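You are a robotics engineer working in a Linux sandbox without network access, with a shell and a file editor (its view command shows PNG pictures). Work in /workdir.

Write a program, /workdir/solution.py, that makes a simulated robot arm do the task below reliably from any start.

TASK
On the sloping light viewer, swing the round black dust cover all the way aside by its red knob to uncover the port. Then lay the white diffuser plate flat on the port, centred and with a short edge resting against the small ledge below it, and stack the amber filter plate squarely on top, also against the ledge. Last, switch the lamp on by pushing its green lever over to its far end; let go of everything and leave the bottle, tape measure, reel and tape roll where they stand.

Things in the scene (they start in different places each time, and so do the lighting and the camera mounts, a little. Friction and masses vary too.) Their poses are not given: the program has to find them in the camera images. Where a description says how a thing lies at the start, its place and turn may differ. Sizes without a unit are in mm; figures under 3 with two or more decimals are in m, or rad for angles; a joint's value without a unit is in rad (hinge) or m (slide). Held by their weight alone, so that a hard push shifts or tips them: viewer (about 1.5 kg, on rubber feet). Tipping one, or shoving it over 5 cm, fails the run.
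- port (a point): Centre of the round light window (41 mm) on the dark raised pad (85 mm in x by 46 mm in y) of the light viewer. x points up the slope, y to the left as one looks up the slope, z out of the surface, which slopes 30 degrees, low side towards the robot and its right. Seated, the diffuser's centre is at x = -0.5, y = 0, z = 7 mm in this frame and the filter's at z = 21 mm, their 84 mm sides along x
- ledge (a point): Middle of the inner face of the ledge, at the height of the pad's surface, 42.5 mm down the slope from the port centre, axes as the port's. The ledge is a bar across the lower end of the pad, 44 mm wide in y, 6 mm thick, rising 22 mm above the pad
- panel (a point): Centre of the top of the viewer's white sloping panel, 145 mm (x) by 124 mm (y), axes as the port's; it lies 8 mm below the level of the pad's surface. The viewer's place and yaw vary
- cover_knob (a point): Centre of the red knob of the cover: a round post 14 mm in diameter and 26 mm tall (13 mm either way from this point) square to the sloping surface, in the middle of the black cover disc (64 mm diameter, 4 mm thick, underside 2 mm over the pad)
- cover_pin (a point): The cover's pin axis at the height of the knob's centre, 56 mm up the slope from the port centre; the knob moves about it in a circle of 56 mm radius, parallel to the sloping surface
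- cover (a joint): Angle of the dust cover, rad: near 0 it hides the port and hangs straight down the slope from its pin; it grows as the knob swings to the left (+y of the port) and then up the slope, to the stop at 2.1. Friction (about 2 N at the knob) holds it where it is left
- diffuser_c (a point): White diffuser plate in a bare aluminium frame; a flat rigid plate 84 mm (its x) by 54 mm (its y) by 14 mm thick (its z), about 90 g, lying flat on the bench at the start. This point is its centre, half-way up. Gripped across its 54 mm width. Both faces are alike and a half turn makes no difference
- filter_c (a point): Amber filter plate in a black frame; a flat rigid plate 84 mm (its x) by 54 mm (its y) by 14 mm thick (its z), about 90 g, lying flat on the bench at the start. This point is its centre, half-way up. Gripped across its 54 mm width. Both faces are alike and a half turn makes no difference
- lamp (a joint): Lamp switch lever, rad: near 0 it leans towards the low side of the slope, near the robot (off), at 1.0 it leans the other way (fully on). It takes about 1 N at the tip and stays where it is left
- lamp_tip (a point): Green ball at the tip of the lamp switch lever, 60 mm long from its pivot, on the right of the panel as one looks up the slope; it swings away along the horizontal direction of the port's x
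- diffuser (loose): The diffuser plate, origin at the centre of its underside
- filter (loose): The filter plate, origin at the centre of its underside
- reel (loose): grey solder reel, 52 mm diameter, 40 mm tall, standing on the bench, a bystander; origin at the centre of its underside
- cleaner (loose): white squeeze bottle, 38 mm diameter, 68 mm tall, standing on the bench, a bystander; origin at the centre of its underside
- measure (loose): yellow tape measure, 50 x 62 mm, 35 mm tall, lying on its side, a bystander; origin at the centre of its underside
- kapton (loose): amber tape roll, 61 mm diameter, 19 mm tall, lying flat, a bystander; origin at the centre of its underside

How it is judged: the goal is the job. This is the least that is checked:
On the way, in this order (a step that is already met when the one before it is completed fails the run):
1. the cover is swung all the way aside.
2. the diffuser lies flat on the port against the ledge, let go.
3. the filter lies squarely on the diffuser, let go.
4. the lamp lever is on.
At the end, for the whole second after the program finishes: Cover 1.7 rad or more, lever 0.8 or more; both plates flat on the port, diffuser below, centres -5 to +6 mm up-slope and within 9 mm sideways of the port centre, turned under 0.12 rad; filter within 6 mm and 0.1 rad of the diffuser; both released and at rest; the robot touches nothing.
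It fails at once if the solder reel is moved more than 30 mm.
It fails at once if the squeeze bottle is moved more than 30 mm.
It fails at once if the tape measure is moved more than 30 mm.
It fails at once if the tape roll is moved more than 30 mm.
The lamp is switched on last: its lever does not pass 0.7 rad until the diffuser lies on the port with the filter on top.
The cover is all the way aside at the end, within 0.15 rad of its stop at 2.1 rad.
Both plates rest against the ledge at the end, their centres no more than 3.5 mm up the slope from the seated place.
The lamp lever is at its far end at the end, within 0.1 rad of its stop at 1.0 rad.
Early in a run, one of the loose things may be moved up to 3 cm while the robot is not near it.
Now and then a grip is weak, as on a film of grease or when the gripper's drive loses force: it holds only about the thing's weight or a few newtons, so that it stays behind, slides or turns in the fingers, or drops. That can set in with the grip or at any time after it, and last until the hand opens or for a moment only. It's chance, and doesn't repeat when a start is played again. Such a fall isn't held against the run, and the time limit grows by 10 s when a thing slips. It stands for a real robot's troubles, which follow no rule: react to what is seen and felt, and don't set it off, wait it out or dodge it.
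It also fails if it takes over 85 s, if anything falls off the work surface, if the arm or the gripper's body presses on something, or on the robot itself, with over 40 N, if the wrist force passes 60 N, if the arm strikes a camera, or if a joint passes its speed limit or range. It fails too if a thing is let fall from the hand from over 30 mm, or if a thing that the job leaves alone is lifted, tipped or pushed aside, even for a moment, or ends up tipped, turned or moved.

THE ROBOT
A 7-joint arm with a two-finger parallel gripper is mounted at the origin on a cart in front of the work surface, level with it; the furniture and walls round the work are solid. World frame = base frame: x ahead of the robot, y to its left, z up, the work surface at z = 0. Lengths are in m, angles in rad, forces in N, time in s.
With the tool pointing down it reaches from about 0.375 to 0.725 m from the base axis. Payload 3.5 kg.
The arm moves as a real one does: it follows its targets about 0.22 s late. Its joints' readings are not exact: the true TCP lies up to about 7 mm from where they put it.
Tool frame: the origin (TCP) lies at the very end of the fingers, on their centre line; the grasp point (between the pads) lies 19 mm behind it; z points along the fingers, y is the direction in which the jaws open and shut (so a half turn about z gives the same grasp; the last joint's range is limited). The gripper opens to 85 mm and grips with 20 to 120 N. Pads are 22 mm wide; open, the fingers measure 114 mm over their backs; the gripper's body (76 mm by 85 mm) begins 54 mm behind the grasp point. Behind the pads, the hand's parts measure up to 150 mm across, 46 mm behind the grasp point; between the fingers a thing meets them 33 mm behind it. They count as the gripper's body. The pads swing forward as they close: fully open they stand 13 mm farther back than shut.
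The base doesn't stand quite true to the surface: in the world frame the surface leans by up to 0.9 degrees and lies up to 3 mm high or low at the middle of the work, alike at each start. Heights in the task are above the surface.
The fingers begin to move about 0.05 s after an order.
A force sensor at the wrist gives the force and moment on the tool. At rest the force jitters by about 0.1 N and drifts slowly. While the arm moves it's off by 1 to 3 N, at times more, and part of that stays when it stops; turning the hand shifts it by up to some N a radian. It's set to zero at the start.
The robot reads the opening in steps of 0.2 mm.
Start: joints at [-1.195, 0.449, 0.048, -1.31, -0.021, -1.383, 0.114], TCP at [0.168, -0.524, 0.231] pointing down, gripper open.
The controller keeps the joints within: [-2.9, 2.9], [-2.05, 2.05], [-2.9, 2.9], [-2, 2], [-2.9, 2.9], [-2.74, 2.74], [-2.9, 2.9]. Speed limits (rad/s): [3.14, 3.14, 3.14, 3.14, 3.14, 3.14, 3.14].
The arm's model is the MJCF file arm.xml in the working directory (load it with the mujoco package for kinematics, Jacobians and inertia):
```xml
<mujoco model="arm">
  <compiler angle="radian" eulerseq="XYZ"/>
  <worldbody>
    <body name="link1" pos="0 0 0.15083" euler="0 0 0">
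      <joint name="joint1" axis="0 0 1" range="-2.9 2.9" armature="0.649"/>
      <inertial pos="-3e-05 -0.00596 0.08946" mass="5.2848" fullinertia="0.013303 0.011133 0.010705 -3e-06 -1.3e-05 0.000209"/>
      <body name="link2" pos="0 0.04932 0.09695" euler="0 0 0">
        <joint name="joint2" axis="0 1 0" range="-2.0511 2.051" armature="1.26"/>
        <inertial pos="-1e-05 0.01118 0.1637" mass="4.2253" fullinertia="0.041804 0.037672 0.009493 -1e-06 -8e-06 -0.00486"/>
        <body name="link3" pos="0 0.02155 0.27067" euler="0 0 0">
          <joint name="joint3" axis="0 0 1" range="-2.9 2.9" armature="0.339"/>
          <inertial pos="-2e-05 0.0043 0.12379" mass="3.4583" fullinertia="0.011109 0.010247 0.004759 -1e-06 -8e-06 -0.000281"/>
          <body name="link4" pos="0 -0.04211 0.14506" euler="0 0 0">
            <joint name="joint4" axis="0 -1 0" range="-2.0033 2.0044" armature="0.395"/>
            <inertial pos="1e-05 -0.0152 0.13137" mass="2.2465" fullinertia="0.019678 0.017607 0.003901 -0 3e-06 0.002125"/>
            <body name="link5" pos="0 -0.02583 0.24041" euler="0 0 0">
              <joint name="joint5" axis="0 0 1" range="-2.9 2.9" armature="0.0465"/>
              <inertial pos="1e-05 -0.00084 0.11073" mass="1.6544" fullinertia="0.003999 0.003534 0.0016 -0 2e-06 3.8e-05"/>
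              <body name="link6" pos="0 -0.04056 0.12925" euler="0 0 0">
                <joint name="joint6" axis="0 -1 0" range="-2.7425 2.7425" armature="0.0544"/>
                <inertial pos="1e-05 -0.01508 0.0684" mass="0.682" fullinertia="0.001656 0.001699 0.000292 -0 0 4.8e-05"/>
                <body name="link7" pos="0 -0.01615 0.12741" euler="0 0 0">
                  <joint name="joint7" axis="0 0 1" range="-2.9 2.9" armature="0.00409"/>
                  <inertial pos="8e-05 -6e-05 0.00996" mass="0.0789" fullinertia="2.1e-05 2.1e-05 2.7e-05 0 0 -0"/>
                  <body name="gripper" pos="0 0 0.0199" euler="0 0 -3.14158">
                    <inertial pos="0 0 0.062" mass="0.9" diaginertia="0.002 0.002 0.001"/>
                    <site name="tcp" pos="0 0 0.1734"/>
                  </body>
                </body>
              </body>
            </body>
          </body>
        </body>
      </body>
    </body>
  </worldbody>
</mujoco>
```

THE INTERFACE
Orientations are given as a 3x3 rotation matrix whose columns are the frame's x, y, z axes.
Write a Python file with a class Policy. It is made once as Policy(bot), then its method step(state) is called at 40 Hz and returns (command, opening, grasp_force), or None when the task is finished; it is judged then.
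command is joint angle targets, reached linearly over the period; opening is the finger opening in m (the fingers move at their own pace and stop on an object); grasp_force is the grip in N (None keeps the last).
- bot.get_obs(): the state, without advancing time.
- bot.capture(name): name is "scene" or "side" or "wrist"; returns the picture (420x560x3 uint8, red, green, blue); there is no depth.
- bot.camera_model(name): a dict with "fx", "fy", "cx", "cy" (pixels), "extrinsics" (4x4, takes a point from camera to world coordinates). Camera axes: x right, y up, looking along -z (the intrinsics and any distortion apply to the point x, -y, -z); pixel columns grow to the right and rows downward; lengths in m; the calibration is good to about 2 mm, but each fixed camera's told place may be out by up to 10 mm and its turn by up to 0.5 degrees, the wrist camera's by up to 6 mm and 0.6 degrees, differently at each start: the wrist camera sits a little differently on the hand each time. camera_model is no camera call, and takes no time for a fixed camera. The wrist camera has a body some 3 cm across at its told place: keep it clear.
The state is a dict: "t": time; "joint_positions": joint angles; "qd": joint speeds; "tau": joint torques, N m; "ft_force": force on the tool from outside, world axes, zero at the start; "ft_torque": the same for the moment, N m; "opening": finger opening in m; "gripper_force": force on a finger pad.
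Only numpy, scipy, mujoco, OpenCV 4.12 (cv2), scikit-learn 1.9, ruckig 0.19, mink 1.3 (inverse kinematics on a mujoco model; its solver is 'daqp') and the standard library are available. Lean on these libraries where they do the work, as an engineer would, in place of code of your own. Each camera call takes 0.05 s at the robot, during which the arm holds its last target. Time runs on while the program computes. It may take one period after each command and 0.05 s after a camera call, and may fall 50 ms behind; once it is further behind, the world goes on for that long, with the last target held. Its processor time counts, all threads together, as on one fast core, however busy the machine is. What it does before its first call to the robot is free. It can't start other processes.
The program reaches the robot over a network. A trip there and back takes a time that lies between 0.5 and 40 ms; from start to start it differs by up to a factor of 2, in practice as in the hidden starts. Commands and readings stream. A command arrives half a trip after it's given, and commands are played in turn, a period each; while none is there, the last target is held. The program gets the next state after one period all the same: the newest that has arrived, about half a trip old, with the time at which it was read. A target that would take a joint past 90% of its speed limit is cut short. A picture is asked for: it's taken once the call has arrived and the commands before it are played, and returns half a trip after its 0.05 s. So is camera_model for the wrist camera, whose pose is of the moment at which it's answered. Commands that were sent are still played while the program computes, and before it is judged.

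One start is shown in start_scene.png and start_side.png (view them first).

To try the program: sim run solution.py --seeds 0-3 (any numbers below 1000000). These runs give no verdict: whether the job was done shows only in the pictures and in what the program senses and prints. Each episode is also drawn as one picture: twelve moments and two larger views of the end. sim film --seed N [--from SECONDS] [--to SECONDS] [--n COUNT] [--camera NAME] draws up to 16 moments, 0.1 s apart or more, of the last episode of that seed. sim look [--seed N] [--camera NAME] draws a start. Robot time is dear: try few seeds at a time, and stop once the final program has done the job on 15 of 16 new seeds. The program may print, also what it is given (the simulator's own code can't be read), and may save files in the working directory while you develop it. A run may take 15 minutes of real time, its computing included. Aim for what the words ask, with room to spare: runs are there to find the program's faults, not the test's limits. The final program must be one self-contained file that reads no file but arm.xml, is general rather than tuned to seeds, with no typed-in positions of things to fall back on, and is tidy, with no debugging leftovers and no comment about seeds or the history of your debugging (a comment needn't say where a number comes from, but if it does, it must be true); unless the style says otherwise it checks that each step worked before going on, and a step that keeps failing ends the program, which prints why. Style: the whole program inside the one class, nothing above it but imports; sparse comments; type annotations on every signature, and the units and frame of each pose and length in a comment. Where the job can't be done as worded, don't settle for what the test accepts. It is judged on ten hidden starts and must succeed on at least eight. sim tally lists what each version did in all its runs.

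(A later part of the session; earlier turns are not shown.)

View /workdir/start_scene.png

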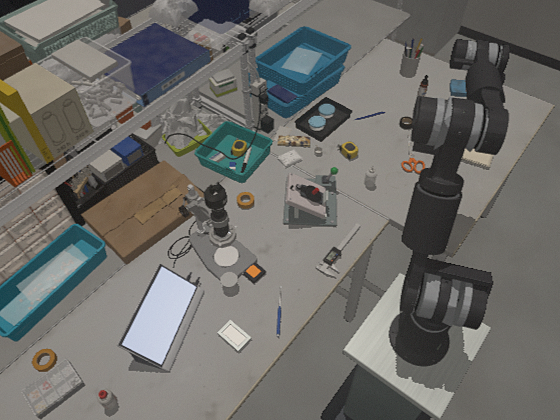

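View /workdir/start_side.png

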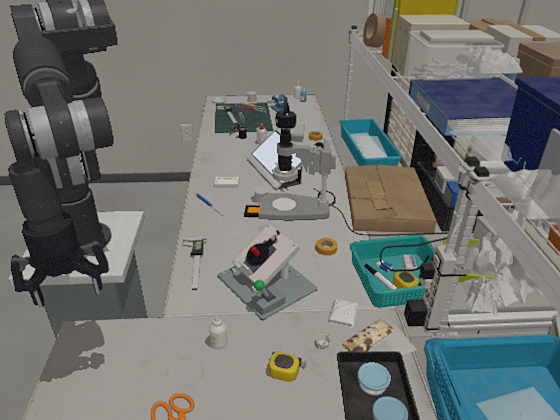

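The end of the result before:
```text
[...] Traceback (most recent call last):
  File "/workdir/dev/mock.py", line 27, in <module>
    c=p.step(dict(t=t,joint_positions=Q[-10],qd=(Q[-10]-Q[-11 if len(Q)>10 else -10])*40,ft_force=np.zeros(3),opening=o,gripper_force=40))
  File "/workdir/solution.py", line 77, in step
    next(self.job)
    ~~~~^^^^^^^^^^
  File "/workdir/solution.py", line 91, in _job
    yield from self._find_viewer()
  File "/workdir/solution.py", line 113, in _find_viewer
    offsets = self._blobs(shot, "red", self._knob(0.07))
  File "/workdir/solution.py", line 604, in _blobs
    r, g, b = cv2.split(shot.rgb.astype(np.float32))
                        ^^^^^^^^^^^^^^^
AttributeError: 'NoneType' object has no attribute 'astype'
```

```bash
cd /workdir; wc -l solution.py; grep -c "def " solution.py; grep -o "    def [_a-z]*" solution.py | sort | uniq -d; cat > /tmp/t7.py <<'E'
import sys;sys.path[:0]=['/workdir/dev']
from off import *
P=Off();sh=pickle.load(open(glob.glob('data/sv_*')[0],'rb'))[0]
M0=np.linalg.inv(P._fk(sh[2]['st']['joint_positions']))@sh[2]['cam']['extrinsics']
f0=P._fit;L=[];ims=[]
def f(*a):r=f0(*a);L.append((r[1],P.draw(2.5,260,'%.2f'%r[1])[170:480]));return r
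P._fit=f
for i in (5,9,11,15,23,25):
    P.mount=M0;L.clear();P._calibrate(P.load(dict(sh[2],im=cv2.imread(f'data/w_{20+i}.png')[...,::-1].copy())));ims.append(max(L,key=lambda a:a[0])[1])
sheet(ims,3)
E
python /tmp/t7.py
```

View /tmp/m.png

```text
828 solution.py
69
```

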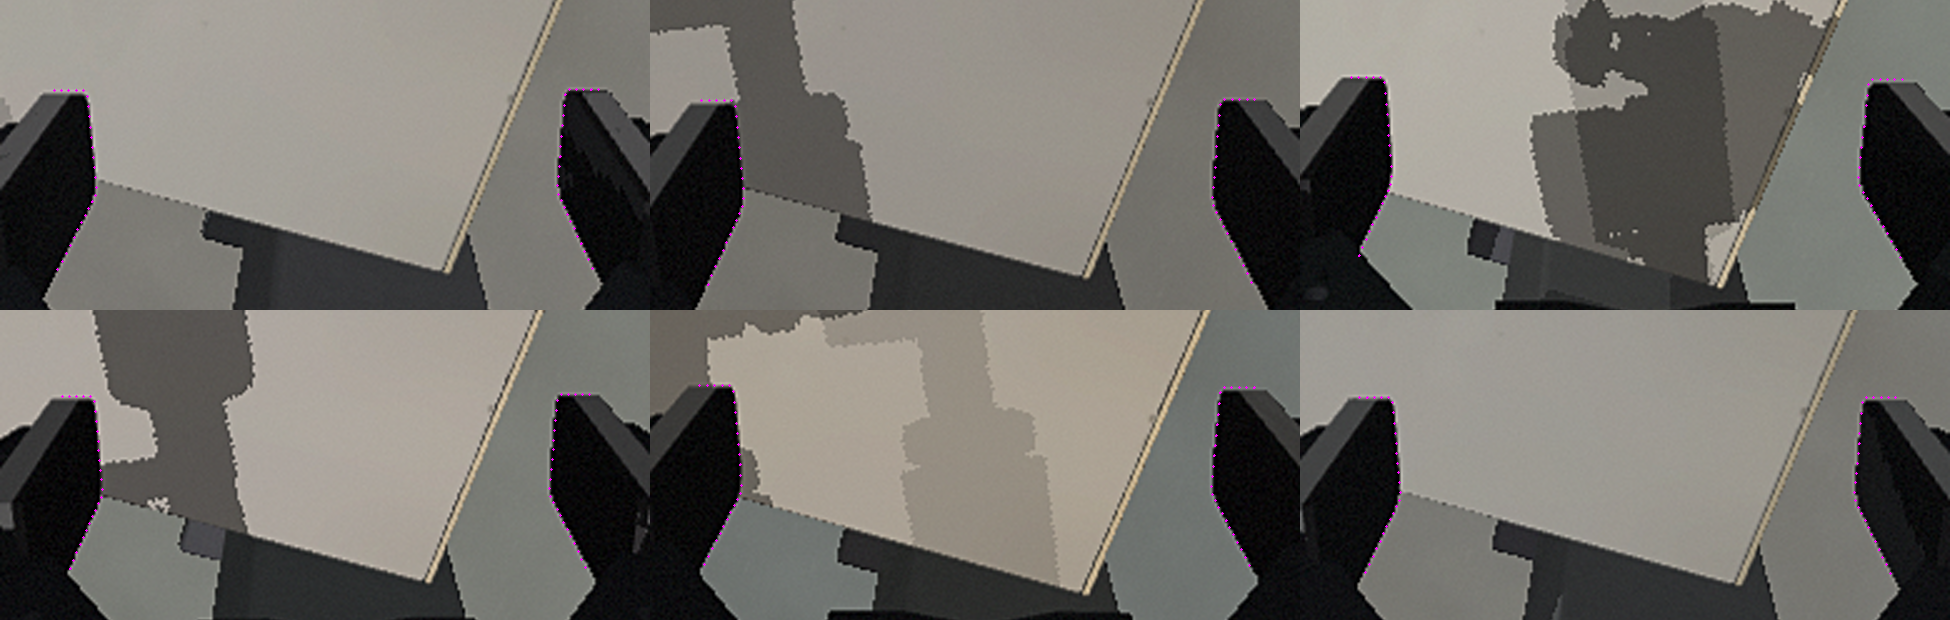

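```bash
cd /workdir; python - <<'E'
import sys;sys.path[:0]=['dev']
from ed import Ed
e=Ed()
e.rep("1e-4, 1e-4, 0.004]","1e-4, 1e-4, 0.01]");e.rep("for depth in (0.0, -0.004, 0.004)","for depth in (-0.003, 0.0, 0.003, 0.006)")
e.rep("x, y, z = 0.0102,","x, y, z = 0.0100,").__class__
e.rep("        if support > 0.65:\n            self.mount","        if support > 0.75:\n            self.mount");e.rep("return support > 0.65","return support > 0.75")
e.save()
e=Ed('dev/mock.py');e.rep("    def _calibrate","    def _blobs(s,*a):return []\n    def _calibrate");e.save()
E
python /tmp/t6.py; python dev/mock.py 4;  sim run dev/rec.py --seeds 4-7 | sed 's/np.float64//g; s/supports.*//'
```

```text
[0.67, 0.99, 0.99, 0.99] [0.63, 0.99, 0.99, 0.99] [1.0, 1.0, 1.0, 0.75] [0.63, 0.63, 0.99, 0.98] [0.69, 1.0, 1.0, 1.0] [1.0, 1.0, 1.0, 1.0] [0.67, 0.95, 0.95, 0.95] [0.99, 1.0, 0.99, 0.7] [1.0, 1.0, 1.0, 1.0] [0.67, 0.67, 1.0, 1.0] [0.99, 1.0, 0.95, 0.41] [0.59, 0.69, 0.99, 0.99] [0.63, 0.67, 1.0, 0.99] [0.62, 0.99, 0.99, 1.0] [1.0, 1.0, 1.0, 1.0] [0.99, 0.99, 0.75, 0.6] [1.0, 1.0, 1.0, 0.73] [0.99, 0.99, 1.0, 0.76] [0.63, 1.0, 1.0, 1.0] [0.79, 1.0, 1.0, 1.0] [1.0, 1.0, 0.72, 0.41] [0.58, 0.58, 0.62, 0.99] [0.65, 1.0, 1.0, 1.0] [0.7, 0.69, 1.0, 1.0] [0.63, 0.67, 0.94, 0.96] [1.0, 1.0, 1.0, 0.74] [1.0, 1.0, 1.0, 1.0] [0.99, 1.0, 0.99, 0.99] [1.0, 1.0, 1.0, 0.99] [0.98, 0.99, 0.98, 0.99] 0 49.8 v 2.1 a 5.1 at 10.625 j 7 scope 0.045 cover 0.008  49.8 s: lamp on, lever at 1.00 rad
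1 49.3 v 2.1 a 12.3 at 33.275 j 2 scope 0.029 cover 0.008  49.3 s: lamp on, lever at 1.00 rad
2 49.6 v 2.1 a 6.0 at 33.75 j 1 scope 0.072 cover 0.008  49.6 s: lamp on, lever at 1.00 rad
3 52.4 v 2.1 a 5.2 at 10.675 j 7 scope 0.074 cover 0.008  52.4 s: lamp on, lever at 1.00 rad
seed 4: ran (61.87 s, 1.3 s of it while the program computed)
  peaks (forces smoothed over 0.04 s; joint_speed as a share of its limit): {'wrist_N': 13.89, 'joint_speed': 0.66}
  printed:
       probe t=3.8-4.9 v=0.04 hit=False went 27.0 of 27.0
       probe t=8.5-10.3 v=0.004 hit=True went 5.1 of 8.1
     13.5 s: cover aside at 2.09 rad
       probe t=18.9-20.1 v=0.025 hit=False went 20.0 of 20.0
       hold t=21.3 (array([  0.69,  -0.1 , -14.32]), (0.0), (0.002)) sup 0.51 F 44.2 0.0528
       hold t=25.0 (array([  0.51,  -0.12, -14.61]), (0.0), (0.0)) sup 0.97 F 44.2 0.0528
       probe t=26.0-27.1 v=0.006 hit=True went 3.1 of 7.0
       probe t=28.3-29.1 v=0.006 hit=True went 2.8 of 7.0
       probe t=29.1-30.5 v=0.006 hit=False went 1.6 of 1.6
     32.0 s: diffuser seated at [-0.2  0.6 13.8] mm, turned -0.002 rad
       probe t=37.4-38.6 v=0.025 hit=False went 20.0 of 20.0
       hold t=39.8 (array([  0.49,  -0.06, -13.11]), (0.0), (-0.002)) sup 0.99 F 43.5 0.0528
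       hold t=42.8 (array([  0.15,  -0.1 , -12.87]), (0.0), (-0.001)) sup 0.99 F 43.6 0.0528
       probe t=43.7-44.8 v=0.006 hit=True went 3.3 of 7.0
       probe t=45.9-46.8 v=0.006 hit=True went 3.0 of 7.0
       probe t=46.8-48.0 v=0.006 hit=False went 1.6 of 1.6
     49.5 s: filter seated at [-0.6  1.  28.1] mm, turned -0.000 rad
       probe t=53.3-54.8 v=0.04 hit=False went 39.0 of 39.0
       probe t=56.8-58.5 v=0.004 hit=True went 4.7 of 7.3
     60.4 s: lamp on, lever at 1.00 rad
       data/r_2220054.pkl mount [-0.67 -1.41 -2.55] port [ 545.39 -169.59   79.11] 0.54 
seed 5: ran (71.0 s, 1.88 s of it while the program computed)
  peaks (forces smoothed over 0.04 s; joint_speed as a share of its limit): {'wrist_N': 18.48, 'joint_speed': 0.67}
  printed:
       probe t=4.0-5.1 v=0.04 hit=False went 27.0 of 27.0
       probe t=8.7-10.2 v=0.004 hit=True went 4.1 of 8.1
     13.5 s: cover aside at 2.09 rad
       probe t=19.0-20.2 v=0.025 hit=False went 20.0 of 20.0
       hold t=21.3 (array([  0.84,  -0.07, -14.94]), (0.0), (0.001)) sup 0.97 F 43.9 0.0528
       hold t=24.0 (array([  0.64,  -0.11, -15.15]), (0.0), (0.002)) sup 0.97 F 43.9 0.0528
       probe t=25.1-26.2 v=0.006 hit=True went 3.6 of 7.0
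       probe t=27.5-28.4 v=0.006 hit=True went 3.0 of 7.0
       probe t=28.4-29.8 v=0.006 hit=False went 2.0 of 2.0
     31.4 s: diffuser seated at [-0.6  0.8 13.8] mm, turned -0.001 rad
       probe t=37.4-38.6 v=0.025 hit=False went 20.0 of 20.0
       hold t=39.7 None sup 1.0 F 45.5 0.0524
     39.7 s: the filter is not held firmly; putting it back
       probe t=39.8-41.2 v=0.015 hit=True went 15.7 of 20.0
       probe t=46.4-47.6 v=0.025 hit=False went 20.0 of 20.0
       hold t=48.8 (array([  0.61,  -0.11, -13.22]), (0.0), (-0.001)) sup 0.99 F 43.6 0.0528
       hold t=52.3 (array([  0.14,  -0.07, -12.74]), (0.0), (-0.001)) sup 0.99 F 43.6 0.0528
       probe t=53.4-54.5 v=0.006 hit=True went 3.9 of 7.0
       probe t=55.7-56.5 v=0.006 hit=True went 3.1 of 7.0
       probe t=56.5-57.6 v=0.006 hit=False went 1.6 of 1.6
     59.1 s: filter seated at [-0.9  1.2 28.1] mm, turned -0.000 rad
       probe t=62.5-64.0 v=0.04 hit=False went 38.7 of 38.7
       probe t=66.0-67.7 v=0.004 hit=True went 4.5 of 7.3
     69.6 s: lamp on, lever at 1.00 rad
       data/r_2220293.pkl mount [-3.87 -3.07 -0.62] port [541.09 -96.64  79.68] 0.61 
seed 6: ran (64.35 s, 1.96 s of it while the program computed)
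  peaks (forces smoothed over 0.04 s; joint_speed as a share of its limit): {'wrist_N': 15.7, 'joint_speed': 0.69}
  printed:
       probe t=3.9-5.0 v=0.04 hit=False went 27.0 of 27.0
       probe t=8.4-10.8 v=0.004 hit=False went 8.1 of 8.1
     14.1 s: cover aside at 2.08 rad
       probe t=20.2-21.4 v=0.025 hit=False went 20.0 of 20.0
       hold t=22.6 (array([  0.38,   0.07, -13.75]), (0.0), (0.002)) sup 0.39 F 19.3 0.0535
       hold t=26.7 (array([  0.28,  -0.08, -14.86]), (0.0), (0.001)) sup 0.53 F 19.3 0.0535
       probe t=27.9-29.3 v=0.006 hit=False went 7.0 of 7.0
       probe t=30.2-31.0 v=0.006 hit=True went 2.8 of 7.0
       probe t=31.0-31.9 v=0.006 hit=False went 2.0 of 2.0
     33.4 s: diffuser seated at [-0.5  0.3 13.7] mm, turned 0.006 rad
       probe t=39.0-40.2 v=0.025 hit=False went 20.0 of 20.0
       hold t=41.4 (array([  0.3 ,  -0.04, -12.81]), (0.0), (-0.0)) sup 0.48 F 43.3 0.0528
       hold t=44.9 (array([ -0.05,  -0.09, -12.59]), (0.0), (-0.001)) sup 0.5 F 43.4 0.0528
       probe t=46.0-47.1 v=0.006 hit=True went 3.6 of 7.0
       probe t=48.3-49.2 v=0.006 hit=True went 3.2 of 7.0
       probe t=49.2-50.6 v=0.006 hit=False went 1.7 of 1.7
     52.0 s: filter seated at [-0.7  1.2 28.1] mm, turned 0.004 rad
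       probe t=55.9-57.3 v=0.04 hit=False went 39.0 of 39.0
       probe t=59.3-61.1 v=0.004 hit=True went 4.3 of 7.3
     62.9 s: lamp on, lever at 1.01 rad
       data/r_2220133.pkl mount [ 0.61 -3.18  6.4 ] port [ 553.03 -126.39   79.76] 0.58 
seed 7: ran (61.65 s, 1.78 s of it while the program computed)
  peaks (forces smoothed over 0.04 s; joint_speed as a share of its limit): {'wrist_N': 13.73, 'joint_speed': 0.66}
  printed:
       probe t=3.9-5.0 v=0.04 hit=False went 27.0 of 27.0
       probe t=8.4-10.7 v=0.004 hit=False went 8.1 of 8.1
     14.1 s: cover aside at 2.09 rad
       probe t=19.9-21.1 v=0.025 hit=False went 20.0 of 20.0
       hold t=22.3 (array([  0.86,  -0.09, -13.92]), (0.0), (-0.002)) sup 0.45 F 44.0 0.0528
       hold t=25.6 (array([  0.46,  -0.13, -14.16]), (0.0), (-0.003)) sup 0.56 F 44.1 0.0528
       probe t=26.8-27.8 v=0.006 hit=True went 3.1 of 7.0
       probe t=29.1-30.0 v=0.006 hit=True went 3.1 of 7.0
       probe t=30.0-31.4 v=0.006 hit=False went 2.0 of 2.0
     32.9 s: diffuser seated at [-0.1  0.8 13.9] mm, turned -0.001 rad
       probe t=38.4-39.6 v=0.025 hit=False went 20.0 of 20.0
       hold t=40.7 (array([  0.59,  -0.12, -13.05]), (0.0), (0.0)) sup 0.96 F 43.5 0.0528
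       hold t=43.3 (array([  0.26,  -0.11, -12.74]), (0.0), (-0.001)) sup 0.99 F 43.6 0.0528
       probe t=44.4-45.4 v=0.006 hit=True went 3.2 of 7.0
       probe t=46.4-47.3 v=0.006 hit=True went 3.1 of 7.0
       probe t=47.3-48.4 v=0.006 hit=False went 1.6 of 1.6
     49.9 s: filter seated at [-0.7  1.  28.2] mm, turned -0.001 rad
       probe t=53.2-54.7 v=0.04 hit=False went 39.1 of 39.1
       probe t=56.7-58.4 v=0.004 hit=True went 4.7 of 7.3
     60.2 s: lamp on, lever at 1.00 rad
       data/r_2220078.pkl mount [0.52 0.24 3.53] port [529.51 -82.21  79.28] 0.58 
seed 4 drawn, picture: /workdir/pics/film_11_4.png
seed 5 drawn, picture: /workdir/pics/film_11_5.png
seed 6 drawn, picture: /workdir/pics/film_11_6.png
seed 7 drawn, picture: /workdir/pics/film_11_7.png
4 run
```

```bash
cd /workdir; cat > /tmp/t8.py <<'E'
import sys;sys.path[:0]=['/workdir/dev']
from off import *
P=Off()
for fn in sorted(glob.glob('data/r_*')):
    d=pickle.load(open(fn,'rb'));F=[f for f in d['fits'] if '_fit_port' in f['by']];print(fn,(np.linalg.inv(F[-2]['T'])@F[-1]['T'])[:3,3]*1e3,round(P._yaw(F[-1]['T'])-P._yaw(F[-2]['T']),4))
for fn in ('data/r_2220133.pkl','data/r_2220078.pkl','data/r_2220054.pkl'):
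    d=pickle.load(open(fn,'rb'));P.port=d['shots'][3]['port'];K=P._knob(2.1);print(fn)
    for st,q,o in d['log']:
        if (4.9<st['t']<11.3) and round(st['t']*40)%(5 if st['t']>8 else 20)==0:print(round(st['t'],2),(st['ft_force']@K[:3,:3]).round(1),(P._apply(np.linalg.inv(K),P._fk(st['joint_positions'])[:3,3])*1e3).round(1),(P._apply(np.linalg.inv(K),P._fk(q)[:3,3])*1e3).round(1)[1])
E
python /tmp/t8.py
```

```text
data/r_2212025.pkl [-0.0284 -0.3683 -0.1137] -0.0033
data/r_2214784.pkl [-0.082   0.1148  0.3152] -0.0011
data/r_2214863.pkl [ 0.3654 -0.2512 -0.3795] -0.0
data/r_2215166.pkl [-0.114   0.2432  1.0235] 0.0015
data/r_2220054.pkl [ 0.1042 -0.1603 -0.1408] -0.0026
data/r_2220078.pkl [ 1.3162 -0.4977 -0.4319] -0.0165
data/r_2220133.pkl [ 2.2989 -0.7847 -1.2489] -0.0218
data/r_2220293.pkl [-0.1139 -0.037   0.4193] 0.0007
data/r_2220133.pkl
5.0 [ 0.1 -0.6  0.1] [ 73.7 -52.1  -2.3] -52.1
5.5 [ 0.  -0.3  0.4] [ 68.3 -54.6  -3.6] -54.8
6.0 [ 2.  -1.  -1.2] [ 59.3 -55.3  -2.2] -54.9
6.5 [ 1.6 -0.8  1.7] [ 36.  -51.8  -2.6] -45.0
7.0 [ 1.4 -1.8 -1.2] [ 13.5 -37.5  -1.7] -26.2
7.5 [ 0.4 -2.6  0.4] [  1.3 -16.   -1.6] -2.5
8.0 [-0.4 -1.8  1.8] [-1.1  1.1 -1.6] 3.3
8.12 [ 0.  -1.8  2.2] [-1.1  2.4 -1.9] 3.3
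8.25 [ 0.4 -1.7  1.6] [-1.2  2.9 -2.3] 3.3
8.38 [ 0.8 -1.6  1.7] [-1.4  3.1 -2.6] 3.3
8.5 [ 0.8 -1.7  1.4] [-1.5  3.2 -2.7] 3.7
8.62 [ 1.1 -1.5  1.4] [-1.6  3.4 -2.8] 4.2
8.75 [ 1.1 -1.5  1.6] [-1.6  3.8 -2.8] 4.7
8.88 [ 1.  -1.6  1.4] [-1.6  4.2 -2.8] 5.2
9.0 [ 0.9 -1.4  1.3] [-1.6  4.7 -2.8] 5.7
9.12 [ 1.2 -1.4  1.3] [-1.5  5.2 -2.8] 6.2
9.25 [ 1.3 -1.6  1.4] [-1.5  5.7 -2.8] 6.7
9.38 [ 1.5 -1.   1.3] [-1.5  6.2 -2.8] 7.2
9.5 [ 1.6 -1.4  1.5] [-1.4  6.7 -2.8] 7.7
9.62 [ 1.1 -1.4  1.6] [-1.3  7.2 -2.8] 8.2
9.75 [ 1.4 -3.4  2.2] [-1.2  7.3 -2.8] 8.7
9.88 [ 0.9 -4.2  2. ] [-1.1  7.4 -2.9] 9.2
10.0 [ 1.7 -4.3 -0.5] [-1.1  8.1 -3. ] 9.7
10.12 [ 2.  -4.  -2.5] [-1.1  8.6 -3.2] 10.2
10.25 [ 1.8 -4.3 -3.2] [-1.2  9.2 -3.2] 10.7
10.38 [ 1.5 -4.4 -3.7] [-1.4  9.9 -3.2] 11.2
10.5 [ 1.  -4.1 -3.8] [-1.4 10.5 -3.1] 11.3
10.62 [ 0.7 -4.1 -3.7] [-1.3 11.  -3. ] 11.3
10.75 [ 1.2 -4.5 -3.7] [-1.3 11.2 -3. ] 11.3
10.88 [ 1.2 -4.3 -3.9] [-1.3 11.3 -3. ] 10.8
11.0 [ 1.1 -4.4 -3.3] [-1.3 11.3 -3. ] 5.3
11.12 [0.1 0.5 0.6] [-1.4 10.7 -3.2] 4.3
11.25 [0.1 0.1 0.1] [-1.7  7.4 -3.2] 4.3
data/r_2220078.pkl
4.99 [-0.3 -0.3  0.6] [ 78.8 -50.9  -4.4] -51.2
5.49 [-0.2 -0.5  0.1] [ 73.9 -54.   -5.8] -54.3
5.99 [ 2.4 -0.9 -0.6] [ 65.5 -55.1  -4.7] -56.2
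6.49 [0.9 0.6 1.2] [ 41.4 -54.1  -5. ] -48.5
6.99 [ 1.8 -1.5 -1.4] [ 18.6 -41.9  -4. ] -31.3
7.49 [-0.3 -2.8  1.3] [  4.4 -21.7  -4. ] -8.0
7.99 [-0.3 -2.   3. ] [ 0.  -1.  -4.1] 2.9
8.12 [-0.5 -2.4  1.7] [-0.   0.9 -4.1] 2.9
8.24 [ 0.3 -2.2  1.8] [-0.1  2.1 -4.4] 2.9
8.37 [ 0.  -2.1  1.5] [-0.   2.5 -4.7] 2.9
8.49 [ 0.1 -2.   1.8] [-0.   2.7 -4.8] 3.3
8.62 [ 0.4 -1.9  2.1] [-0.1  3.  -4.9] 3.8
8.74 [ 0.8 -1.9  1.5] [-0.1  3.4 -4.9] 4.3
8.87 [ 0.8 -1.8  1.4] [-0.1  3.8 -4.9] 4.8
8.99 [ 0.8 -1.8  1.6] [-0.1  4.3 -5. ] 5.3
9.12 [ 1.  -1.8  1.3] [-0.1  4.8 -5. ] 5.8
9.24 [ 1.1 -1.7  1.7] [-0.   5.3 -5. ] 6.3
9.37 [ 1.3 -1.8  1.5] [ 0.   5.8 -5. ] 6.8
9.49 [ 1.1 -1.6  1.7] [ 0.   6.3 -5. ] 7.3
9.62 [ 0.7 -1.8  1.4] [ 0.1  6.8 -5. ] 7.8
9.74 [ 1.1 -2.   1.6] [ 0.1  7.3 -5. ] 8.3
9.87 [ 1.1 -1.7  1.4] [ 0.2  7.8 -5. ] 8.8
9.99 [ 1.1 -1.7  1.3] [ 0.3  8.3 -5. ] 9.3
10.12 [ 1.2 -3.3  2. ] [ 0.4  8.4 -5. ] 9.8
10.24 [ 1.2 -4.4  1.9] [ 0.5  8.5 -5.1] 10.3
10.37 [ 2.1 -4.5 -0.7] [ 0.5  9.2 -5.2] 10.8
10.49 [ 2.4 -4.6 -3.1] [ 0.5  9.7 -5.4] 10.9
10.62 [ 1.6 -4.2 -3.2] [ 0.3 10.2 -5.4] 10.9
10.74 [ 1.6 -4.4 -3.8] [ 0.2 10.5 -5.3] 9.6
10.87 [ 1.7 -4.7 -3.7] [ 0.2 10.6 -5.2] 4.2
10.99 [-0.1  0.6 -0.1] [ 0.   9.7 -5.4] 3.9
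11.12 [-0.1 -0.3 -0.6] [-0.1  6.6 -5. ] 3.9
11.24 [ 0.2 -0.1 -0. ] [-0.   5.6 -0.5] 3.9
data/r_2220054.pkl
4.99 [-0.   0.8 -0.2] [ 81.9 -49.7  -4.2] -50.4
5.49 [ 0.2  0.9 -0.4] [ 76.  -52.9  -5.2] -54.0
5.99 [ 2.6  0.5 -1.1] [ 64.9 -55.4  -4. ] -56.1
6.49 [ 1.8 -0.7  1. ] [ 41.  -53.7  -4.3] -47.7
6.99 [ 1.7  0.3 -2.6] [ 17.9 -41.1  -3.4] -29.9
7.49 [-0.2 -2.9  0.8] [  4.  -20.5  -3.3] -6.4
7.99 [-1.1 -2.3  1.6] [ 0.1 -0.5 -3.3] 3.0
8.12 [-0.4 -2.1  1.4] [ 0.1  1.4 -3.4] 3.0
8.24 [-0.6 -1.9  1.4] [ 0.1  2.3 -3.8] 3.0
8.37 [-0.5 -2.   1.4] [ 0.2  2.6 -4.1] 3.0
8.49 [-0.4 -1.9  2. ] [ 0.2  2.9 -4.2] 3.0
8.62 [ 0.4 -1.7  1.5] [ 0.1  2.9 -4.3] 3.4
8.74 [ 0.9 -1.8  1. ] [ 0.   3.1 -4.4] 3.9
8.87 [ 1.  -1.8  1.2] [ 0.   3.5 -4.4] 4.4
8.99 [ 1.1 -1.8  1.1] [ 0.   3.9 -4.4] 4.9
9.12 [ 1.6 -1.4  1.4] [ 0.   4.4 -4.5] 5.4
9.24 [ 1.2 -1.4  1. ] [ 0.   4.9 -4.5] 5.9
9.37 [ 1.2 -1.7  1.1] [ 0.   5.4 -4.5] 6.4
9.49 [ 1.1 -1.6  1.1] [ 0.1  5.9 -4.5] 6.9
9.62 [ 1.4 -1.7  1.2] [ 0.1  6.4 -4.5] 7.4
9.74 [ 1.5 -1.6  1.2] [ 0.2  6.9 -4.5] 7.9
9.87 [ 1.4 -1.5  1.3] [ 0.2  7.4 -4.5] 8.4
9.99 [ 1.2 -2.   1.4] [ 0.3  7.8 -4.5] 8.9
10.12 [ 1.1 -3.6  1.5] [ 0.4  7.9 -4.5] 9.4
10.24 [ 0.6 -5.4  2.3] [ 0.6  8.  -4.5] 9.9
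10.37 [ 1.3 -4.8  1.2] [ 0.6  8.3 -4.7] 5.5
10.49 [ 2.  -4.1  1.8] [ 0.6  8.3 -4.7] 1.0
10.62 [-0.2 -0.4 -0.3] [-0.7  5.8 -5.8] 1.0
10.74 [ 0.4 -0.6 -0.5] [-2.4  3.2 -5.6] 1.0
10.87 [-0.3 -0.4 -0.5] [-2.4  2.6 -0.1] 1.1
10.99 [-0.8  0.1 -0.6] [-0.9  2.  12.2] 1.1
11.12 [-0.2 -0.2  0.5] [ 0.1  1.3 22.6] 1.3
11.24 [-0.1 -0.5  0.1] [ 1.   0.5 27.7] 2.7
```

```bash
cd /workdir; cat > /tmp/t9.py <<'E'
import sys;sys.path[:0]=['/workdir/dev']
from off import *
P=Off()
for fn,a,b in (('data/r_2220293.pkl',38.5,41.6),('data/r_2220133.pkl',21.3,32.4)):
    d=pickle.load(open(fn,'rb'));print(fn)
    for st,q,o in d['log']:
        if a<st['t']<b and round(st['t']*40)%(4 if st['t']<a+2 else 20)==0:print(round(st['t'],2),st['ft_force'].round(1),round(st['gripper_force'],1),round(st['opening'],4),round(P._fk(st['joint_positions'])[2,3],4))
E
python /tmp/t9.py; python dev/show.py data/r_2220293.pkl 13 14 15 16 17 ; cp /tmp/m.png /tmp/m1.png;python dev/show.py data/r_2220133.pkl 7 8 9 10 16; python -c "
import cv2,numpy as np;cv2.imwrite('/tmp/m.png',np.vstack([cv2.imread('/tmp/m1.png'),cv2.imread('/tmp/m.png')]))"
```

View /tmp/m.png

```text
data/r_2220293.pkl
38.59 [ 0.8 -0.8 -0. ] 0.0 0.067 0.0019
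38.69 [ 0.3 -0.7 -0.2] 0.0 0.0599 0.0017
38.79 [ 0.5 -0.9  8.5] 44.5 0.0528 0.0019
38.89 [-0.1 -0.3 13. ] 45.0 0.0528 0.0019
38.99 [-0.  -0.4 13.2] 45.0 0.0528 0.0019
39.09 [1.7 0.7 2.5] 43.9 0.0528 0.002
39.19 [ 0.1 -0.6 -1.2] 43.5 0.0528 0.0043
39.29 [ 0.7 -0.6 -0.8] 43.5 0.0528 0.0106
39.39 [ 0.8 -0.7 -0.2] 8.6 0.0537 0.0161
39.49 [ 0.4 -0.5 -0.8] 45.5 0.0524 0.0189
39.59 [ 0.7 -0.3 -0.7] 45.5 0.0524 0.0202
39.69 [ 0.5 -0.5 -0.8] 45.5 0.0524 0.0208
39.91 [ 0.4 -0.6 -0.9] 45.5 0.0524 0.0213
40.01 [ 0.2 -0.5 -1. ] 45.5 0.0524 0.0214
40.11 [ 0.6 -0.6 -1.1] 45.5 0.0524 0.0214
40.21 [ 0.5 -0.7 -1.2] 45.5 0.0524 0.0214
40.31 [ 0.7 -0.8 -0.9] 45.5 0.0524 0.0204
40.41 [ 0.3 -0.8 -0.7] 45.5 0.0524 0.0187
40.51 [ 0.3 -0.6 -0.7] 45.5 0.0524 0.0166
41.01 [ 0.7 -1.  -0.6] 45.5 0.0524 0.0081
41.51 [ 0.7 -0.5  0.2] 0.0 0.067 0.0047
data/r_2220133.pkl
21.4 [ 0.4 -0.5  0.3] 0.0 0.067 0.0009
21.5 [ 0.1 -0.5  0.2] 0.0 0.0623 0.0006
21.6 [ 0.5  0.6 22.1] 45.6 0.0528 0.0008
21.7 [-0.2 -0.4 14.7] 44.8 0.0528 0.0008
21.8 [ 0.1 -0.2 15.8] 44.9 0.0528 0.0008
21.9 [ 0.1 -0.2 13.1] 44.7 0.0528 0.0008
22.0 [ 0.1  0.4 -1.8] 43.1 0.0528 0.0022
22.1 [-0.2 -0.5 -1.2] 43.1 0.0528 0.0081
22.2 [ 0.2 -0.3 -0.3] 43.1 0.0528 0.0141
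22.3 [ 0.  -0.3 -0.8] 43.1 0.0528 0.0173
22.4 [-0.1 -0.4 -1.2] 23.1 0.0535 0.0189
22.5 [ 0.1 -0.6 -1.2] 19.5 0.0535 0.0196
22.91 [ 0.1 -0.5 -1.3] 19.3 0.0535 0.0204
23.01 [ 0.1 -0.1 -1.5] 19.3 0.0535 0.021
23.11 [-0.1 -0.6 -1.6] 19.3 0.0535 0.0246
23.21 [ 0.1 -0.7 -1.1] 19.3 0.0535 0.0331
23.51 [ 0.2 -0.6 -0.7] 19.3 0.0535 0.0564
24.01 [ 1.5  0.8 -1.6] 19.3 0.0535 0.0742
24.51 [-0.1  0.4 -1.4] 19.3 0.0535 0.1048
25.01 [-1.  -0.1 -1.1] 19.3 0.0535 0.1213
25.51 [ 0.1 -0.5 -1.4] 19.3 0.0535 0.1189
26.01 [-0.7 -0.4 -1.1] 19.3 0.0535 0.1158
26.51 [-0.7 -0.1 -1.1] 19.3 0.0535 0.1146
26.99 [-0.6 -0.2 -1.2] 19.3 0.0535 0.1144
27.49 [-0.6 -0.4 -1.6] 19.3 0.0535 0.0973
27.99 [-0.8 -0.2 -1.1] 19.3 0.0535 0.0895
28.49 [-0.4 -0.1 -1.2] 19.3 0.0535 0.0883
28.99 [0.5 0.6 0.2] 19.3 0.0535 0.0873
29.49 [0.4 0.4 0. ] 18.5 0.0535 0.0857
29.99 [-0.6 -0.1 -0.9] 18.4 0.0535 0.0824
30.49 [-0.8 -0.2 -0.9] 19.2 0.0535 0.0824
30.99 [-1.8 -0.3  1.3] 19.8 0.0535 0.0803
31.49 [-0.9 -0.5 -0.3] 19.6 0.0535 0.0801
31.99 [-0.9 -0.2 -1.2] 19.5 0.0535 0.0794
13 [385.086 343.381  15.863  -0.177  -0.     -0.   ] 1.0
14 [384.583 343.297  30.482   2.965  -0.      0.   ] 1.0
15 [386.395 342.417  15.858  -0.179   0.      0.   ] 0.99
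16 [385.131 343.156  15.732  -0.177   0.     -0.   ] 1.0
17 [384.401 343.086  34.288   2.966  -0.      0.   ] 0.99
7 [474.832  74.67   14.774   0.366  -0.     -0.   ] 0.96
8 [474.32   74.627  33.85   -2.778  -0.     -0.   ] 0.95
9 [ 533.885 -140.016  127.426    0.585   -0.523    0.023] 0.95
10 [ 546.948 -130.417   91.347    0.59    -0.524    0.02 ] 0.95
16 [ 540.517 -134.018  103.748    0.588   -0.523    0.022] 1.0
```

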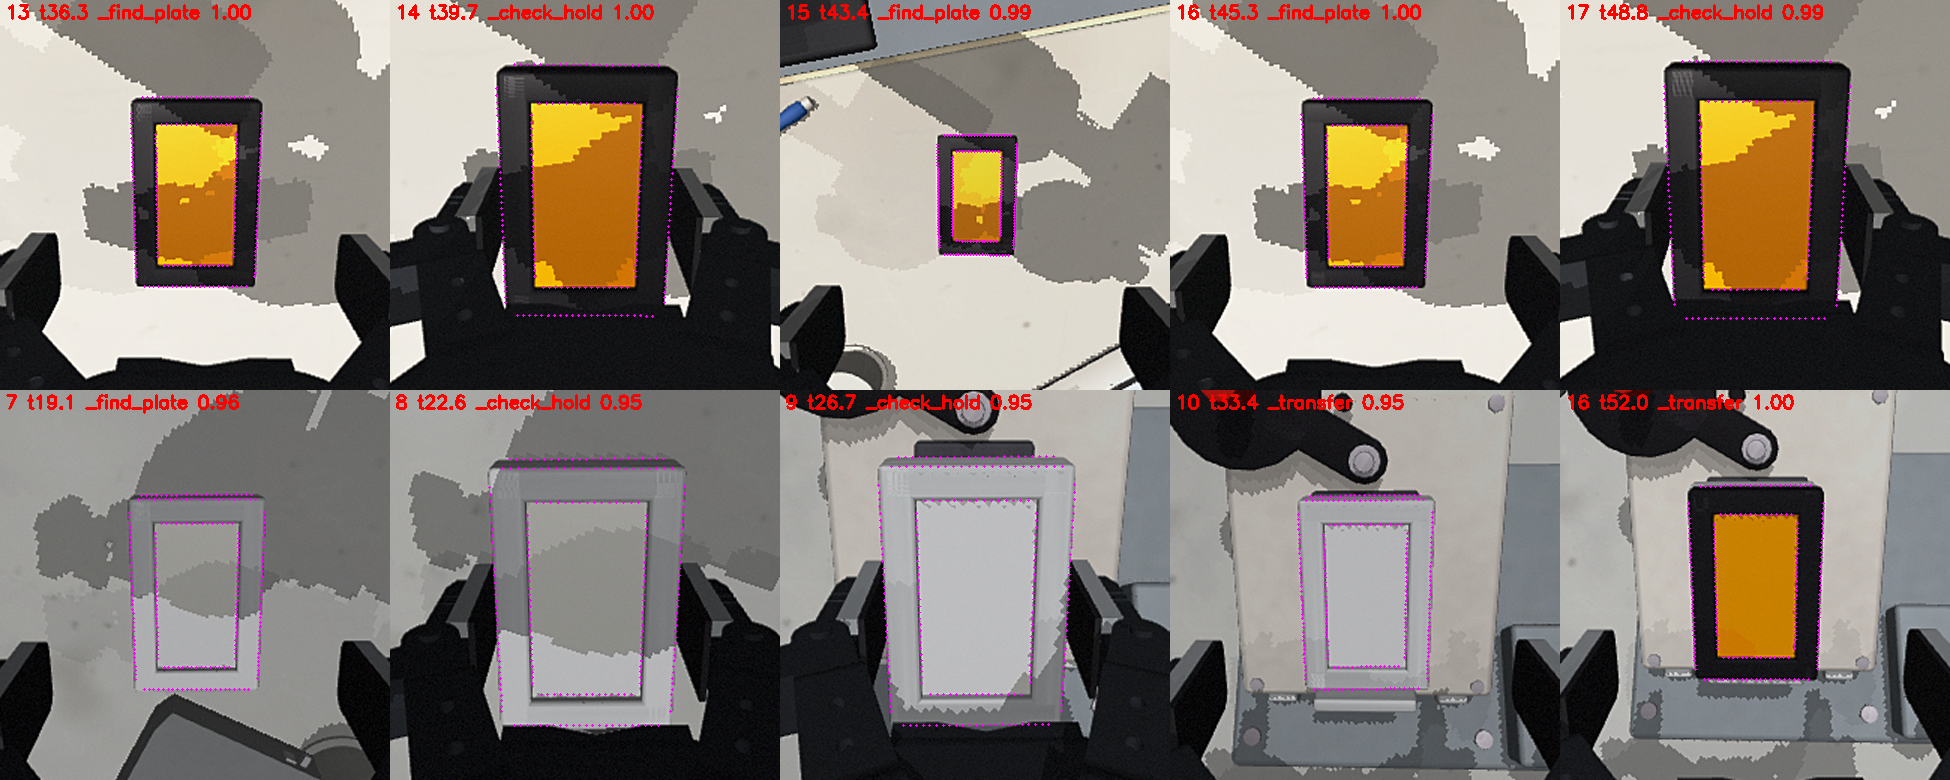

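```bash
cd /workdir; python - <<'E'
import sys;sys.path[:0]=['dev']
from ed import Ed
e=Ed()
e.rep("near = max(start, stop - 0.004 / arm)","near = max(start, stop - 0.002 / arm)")
e.rep("hand(stop + 0.004 / arm), 0.004, 3.0)","hand(stop + 0.003 / arm), 0.004, 1.5)")
e.rep("""        for _ in range(40):
            yield from self._tick()""","""        for _ in range(32):
            yield from self._tick()""")
e.between("    def _transfer(","    def _close(",'''    def _transfer(self, name: str, plate: np.ndarray, seat: np.ndarray) -> Steps:
        """One try at moving a plate (world pose, m) to its seat (port frame, m); returns where it is seen after."""
        grasp = self._grasp(plate)
        lifted = grasp @ self._shift(0, 0, -0.020)
        self.opening = self.JAWS_PLATE
        yield from self._travel(lifted, grasp)
        yield from self._settle()
        if (yield from self._probe(grasp, 0.025, 8.0)) or not (yield from self._close()):
            self._say(f"no grip on the {name}")
        else:
            taken = self._facing(np.linalg.inv(grasp) @ plate)  # plate pose, tool frame, m
            yield from self._move(lifted, 0.08)
            held = yield from self._check_hold(name, taken, 0.004, 0.1)
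            if held is not None and self.state["gripper_force"] > 0.7 * self.GRIP:
                yield from self._carry(seat, held)
                held = yield from self._check_hold(name, held, 0.008, 0.25)
                if held is not None:
                    yield from self._lay(seat, held)
                    yield from self._release()
                    return (yield from self._inspect(name, self.port @ seat, 0.0002))
                yield from self._move(self._here() @ self._shift(0, 0, -0.03), 0.15)
                yield from self._travel(grasp @ self._shift(0, 0, -0.045), grasp)
            self._say(f"the {name} is not held firmly; putting it back")
            yield from self._settle()
            yield from self._probe(grasp, 0.015, 6.0)
        yield from self._release()
        return (yield from self._inspect(name, plate, 0.001))

    def _grasp(self, plate: np.ndarray) -> np.ndarray | None:
        """Tool pose (world, m) that grips a plate (world pose, m); None if it is out of reach.

        Off the slope it prefers the half turn with the camera towards the base, clear of what stands behind.
        """
        tool = plate @ self._shift(0, 0, -self.BITE - self._setback(self.PLATE[1])) @ self.FLIP
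        on_slope = plate[:3, 2] @ self.port[:3, 2] > np.cos(0.75 * self.SLOPE)
        camera_side = self.port[:3, 0] if on_slope else -plate[:3, 3]
        poses = sorted((tool, tool @ self.HALF_TURN), key=lambda pose: -pose[:3, 0] @ camera_side)
        return next((pose for pose in poses if self._solve(pose) is not None), None)

''')
e.rep('''        seen = np.linalg.inv(self.port) @ plate
        if seen[0, 0] < 0:
            seen = seen @ self.HALF_TURN
''','''        seen = self._facing(np.linalg.inv(self.port) @ plate)
''')
e.rep('''    def _level(self)''','''    def _facing(self, plate: np.ndarray) -> np.ndarray:
        """A plate's pose (m), half turned if need be so that its x runs with its parent frame's."""
        return plate if plate[0, 0] > 0 else plate @ self.HALF_TURN

    def _level(self)''')
e.between("    def _carry(","    def _lay(",'''    def _carry(self, seat: np.ndarray, held: np.ndarray) -> Steps:
        """Brings the held plate (tool frame, m) over its seat (port frame, m), just higher than the ledge."""
        goal = self._over_seat(seat, held, 0.005, 0.029 + self.PLATE[2] - seat[2, 3])
        lifted = self._here()
        lifted[2, 3] = max(0.060, lifted[2, 3] + 0.025)  # above the reel, m
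        yield from self._move(lifted, 0.2)
        x, y, _ = self._apply(np.linalg.inv(self._level()), lifted[:3, 3])
        if np.hypot(x, y) < 0.17 or y < 0.1:
            yield from self._travel(goal)
        else:  # low over the bench, and in from the side below the parked cover
            via = self._apply(self._level(), np.array([[-0.03, 0.15, 0.035], [-0.02, 0.07, 0.035]]))
            yield from self._move(goal, 0.35, list(via), self._solve(goal))

''')
e.rep('''            for pose in [pose for pose in found if np.linalg.norm(pose[:2, 3] - self.port[:2, 3]) > 0.09][:2]:
                yield self._grasp(pose), 0.08
''','''            grasps = [self._grasp(pose) for pose in found[:5] if np.linalg.norm(pose[:2, 3] - self.port[:2, 3]) > 0.09]
            yield from [(grasp, 0.08) for grasp in grasps if grasp is not None][:2]
''')
e.between("        for _ in range(3):\n            grasp = self._grasp(guess)","    # ---- motion",'''        grasp = self._grasp(guess)
        for _ in range(3):
            if grasp is None:
                break
            yield from self._travel(grasp @ self._shift(0, 0, -0.060), grasp)
            shot = yield from self._look()
            fits = [self._fit_plate(shot, name, guess, depth, 20)]
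            if fits[0][1] < 0.8:
                fits += [self._fit_plate(shot, name, pose, 0.001, 20)
                         for pose in self._search(shot, name, guess, 0.05, 0.002)[:1]]
            guess, support = max(fits, key=lambda fit: fit[1])
            if support < 0.55:
                break
            grasp = self._grasp(guess)
            if grasp is not None:
                change = np.linalg.inv(shot.tool) @ grasp
                if np.hypot(*change[:2, 3]) < 0.025 and change[0, 0] > np.cos(0.25):
                    return guess
        return None

''')
e.save()
e=Ed('dev/rec.py');e.rep("round(s.fits[-1]['sup'],2)","round(max(f['sup'] for f in s.fits if f['i']==len(s.shots)-1),2)")
e.rep("[round(x['sup'],2) for x in s.fits]","[round(max([f['sup'] for f in s.fits if f['i']==i],default=0),2) for i in range(len(s.shots))]")
e.rep("round(r[0,2],3),round(r[1,0],3)","float(round(r[0,2],3))");e.save()
E
python dev/mock.py 40 | awk '$2>54 || $6>20 || $12<0.015 || $14<0.008 || /giving/'
cat > dev/drop.py <<'E'
import sys;sys.path[:0]=['/workdir/dev']
import numpy as np,rec
# fault injection: lets go of a plate when it comes within a distance of the port
class Policy(rec.Policy):
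    PLAN=eval(open('/workdir/dev/plan.txt').read())
    def _install(s,name,seat):
        s.dist=s.PLAN.get(name);s.n=0
        return (yield from super()._install(name,seat))
    def step(s,st):
        r=super().step(st)
        if r and getattr(s,'dist',None) and s.holding:
            p=s._apply(np.linalg.inv(s._level()),s._fk(st['joint_positions'])[:3,3])
            if np.hypot(*p[:2])<s.dist and p[2]>-.03: s.dist=None;s.n=8;print('   DROP',round(st['t'],1),p*1e3)
        if r and getattr(s,'n',0)>0: s.n-=1;return r[0],.064,r[2]
        return r
E
echo "dict(diffuser=.19,filter=.015)" > dev/plan.txt; sim run dev/drop.py --seeds 8; echo "dict(diffuser=.06,filter=.13)" > dev/plan.txt; sim run dev/drop.py --seeds 9
```

```text
8 48.2 v 2.1 a 20.4 at 18.525 j 3 scope 0.035 cover 0.008  48.2 s: lamp on, lever at 1.00 rad
seed 8: ran (83.78 s, 5.63 s of it while the program computed)
  peaks (forces smoothed over 0.04 s; joint_speed as a share of its limit): {'wrist_N': 19.04, 'joint_speed': 0.66}
  printed:
       probe t=4.1-5.2 v=0.04 hit=False went 27.0 of 27.0
       probe t=8.8-9.8 v=0.004 hit=True went 2.5 of 5.0
     13.1 s: cover aside at 2.09 rad
       probe t=18.4-19.6 v=0.025 hit=False went 20.0 of 20.0
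       hold t=20.8 (array([  0.64,  -0.05, -13.48]), 0.0) sup 0.98 F 43.8 0.0528
       DROP 22.2 [ 50.09 181.61   7.91]
     22.6 s: the diffuser slipped out of the fingers
       probe t=29.5-30.7 v=0.025 hit=False went 20.0 of 20.0
       hold t=31.8 (array([  1.33,  -0.1 , -13.94]), 0.0) sup 0.97 F 42.3 0.0528
       hold t=34.7 (array([  1.12,  -0.03, -13.83]), 0.0) sup 0.96 F 42.3 0.0528
       probe t=35.5-36.8 v=0.006 hit=True went 3.5 of 7.0
       probe t=37.9-39.0 v=0.006 hit=True went 4.5 of 7.0
       probe t=39.0-40.3 v=0.006 hit=False went 2.3 of 2.3
     41.8 s: diffuser seated at [-0.5  0.4 13.6] mm, turned 0.000 rad
       probe t=47.7-48.9 v=0.025 hit=False went 20.0 of 20.0
       hold t=50.1 (array([  0.11,  -0.06, -12.52]), 0.0) sup 0.9 F 43.6 0.0528
       DROP 53.2 [-14.25   4.48  29.47]
       hold t=53.5 (array([  3.29,  -3.38, -13.76]), 0.0) sup 0.54 F 0.0 0.057
     53.9 s: the filter slipped out of the fingers
       probe t=60.4-61.6 v=0.025 hit=False went 20.0 of 20.0
       hold t=62.8 (array([  0.21,  -0.07, -11.85]), 0.0) sup 0.95 F 41.9 0.0528
       hold t=65.6 (array([  0.02,  -0.05, -11.46]), 0.0) sup 0.92 F 41.9 0.0528
       probe t=66.5-67.8 v=0.006 hit=True went 3.5 of 7.0
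       probe t=68.7-69.7 v=0.006 hit=True went 3.2 of 7.0
       probe t=69.7-70.9 v=0.006 hit=False went 1.9 of 1.9
     72.4 s: filter seated at [-0.5  0.4 28.2] mm, turned -0.002 rad
       probe t=75.9-77.3 v=0.04 hit=False went 39.0 of 39.0
       probe t=79.4-80.5 v=0.004 hit=True went 2.6 of 4.6
     82.3 s: lamp on, lever at 1.00 rad
       data/r_2223735.pkl mount [1.96 0.38 3.44] port [509.46 -87.65  79.02] 0.79 supports [0.99, 0, 0.99, 0.99, 0.99, 0, 0.99, 0.94, 0.98, 0.96, 0.96, 0.97, 0.96, 0.92, 0, 1.0, 1.0, 0.9, 0.54, 0.97, 0.99, 0.95, 0.92, 0.98, 0, 0]
seed 8 drawn, picture: /workdir/pics/film_12_8.png
1 run
seed 9: stopped at 85.00 s: out of time (85.0 s, 7.88 s of it while the program computed)
  peaks (forces smoothed over 0.04 s; joint_speed as a share of its limit): {'wrist_N': 31.67, 'joint_speed': 0.68}
  printed:
       probe t=3.7-4.8 v=0.04 hit=False went 27.0 of 27.0
       probe t=8.7-9.6 v=0.004 hit=True went 1.9 of 5.0
     12.7 s: cover aside at 2.09 rad
       probe t=19.6-20.8 v=0.025 hit=False went 20.0 of 20.0
       hold t=22.0 (array([ -0.1 ,   0.01, -14.47]), 0.0) sup 0.95 F 42.5 0.0528
       DROP 25.1 [-20.28  56.27  33.08]
     25.5 s: the diffuser slipped out of the fingers
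       probe t=34.8-36.5 v=0.025 hit=False went 20.0 of 20.0
       hold t=37.7 (array([ -0.54,  -0.03, -17.95]), -0.0) sup 0.73 F 17.6 0.0537
     37.7 s: the diffuser is not held firmly; putting it back
       probe t=38.0-39.6 v=0.015 hit=True went 19.1 of 20.0
       probe t=42.4-43.6 v=0.025 hit=False went 20.0 of 20.0
       hold t=44.8 (array([ -0.09,   0.03, -15.99]), -0.0) sup 0.72 F 42.0 0.053
       hold t=49.2 (array([ -1.45,  -0.08, -15.93]), -0.0) sup 0.75 F 42.1 0.053
       probe t=50.2-52.3 v=0.006 hit=False went 7.0 of 7.0
       probe t=53.2-54.0 v=0.006 hit=True went 2.4 of 7.0
       probe t=54.0-54.8 v=0.006 hit=False went 2.1 of 2.1
     56.3 s: diffuser seated at [-0.7 -0.4 13.9] mm, turned -0.002 rad
       probe t=62.1-63.3 v=0.025 hit=False went 20.0 of 20.0
       hold t=64.5 (array([  0.06,  -0.19, -12.76]), 0.0) sup 0.9 F 43.3 0.0528
       DROP 66.8 [-13.5  123.93  32.68]
     67.2 s: the filter slipped out of the fingers
       probe t=75.8-76.7 v=0.025 hit=True went 13.0 of 20.0
     76.7 s: no grip on the filter
       probe t=79.8-80.8 v=0.025 hit=True went 17.2 of 20.0
     80.8 s: no grip on the filter
seed 9 drawn, picture: /workdir/pics/film_13_9.png
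1 run
```

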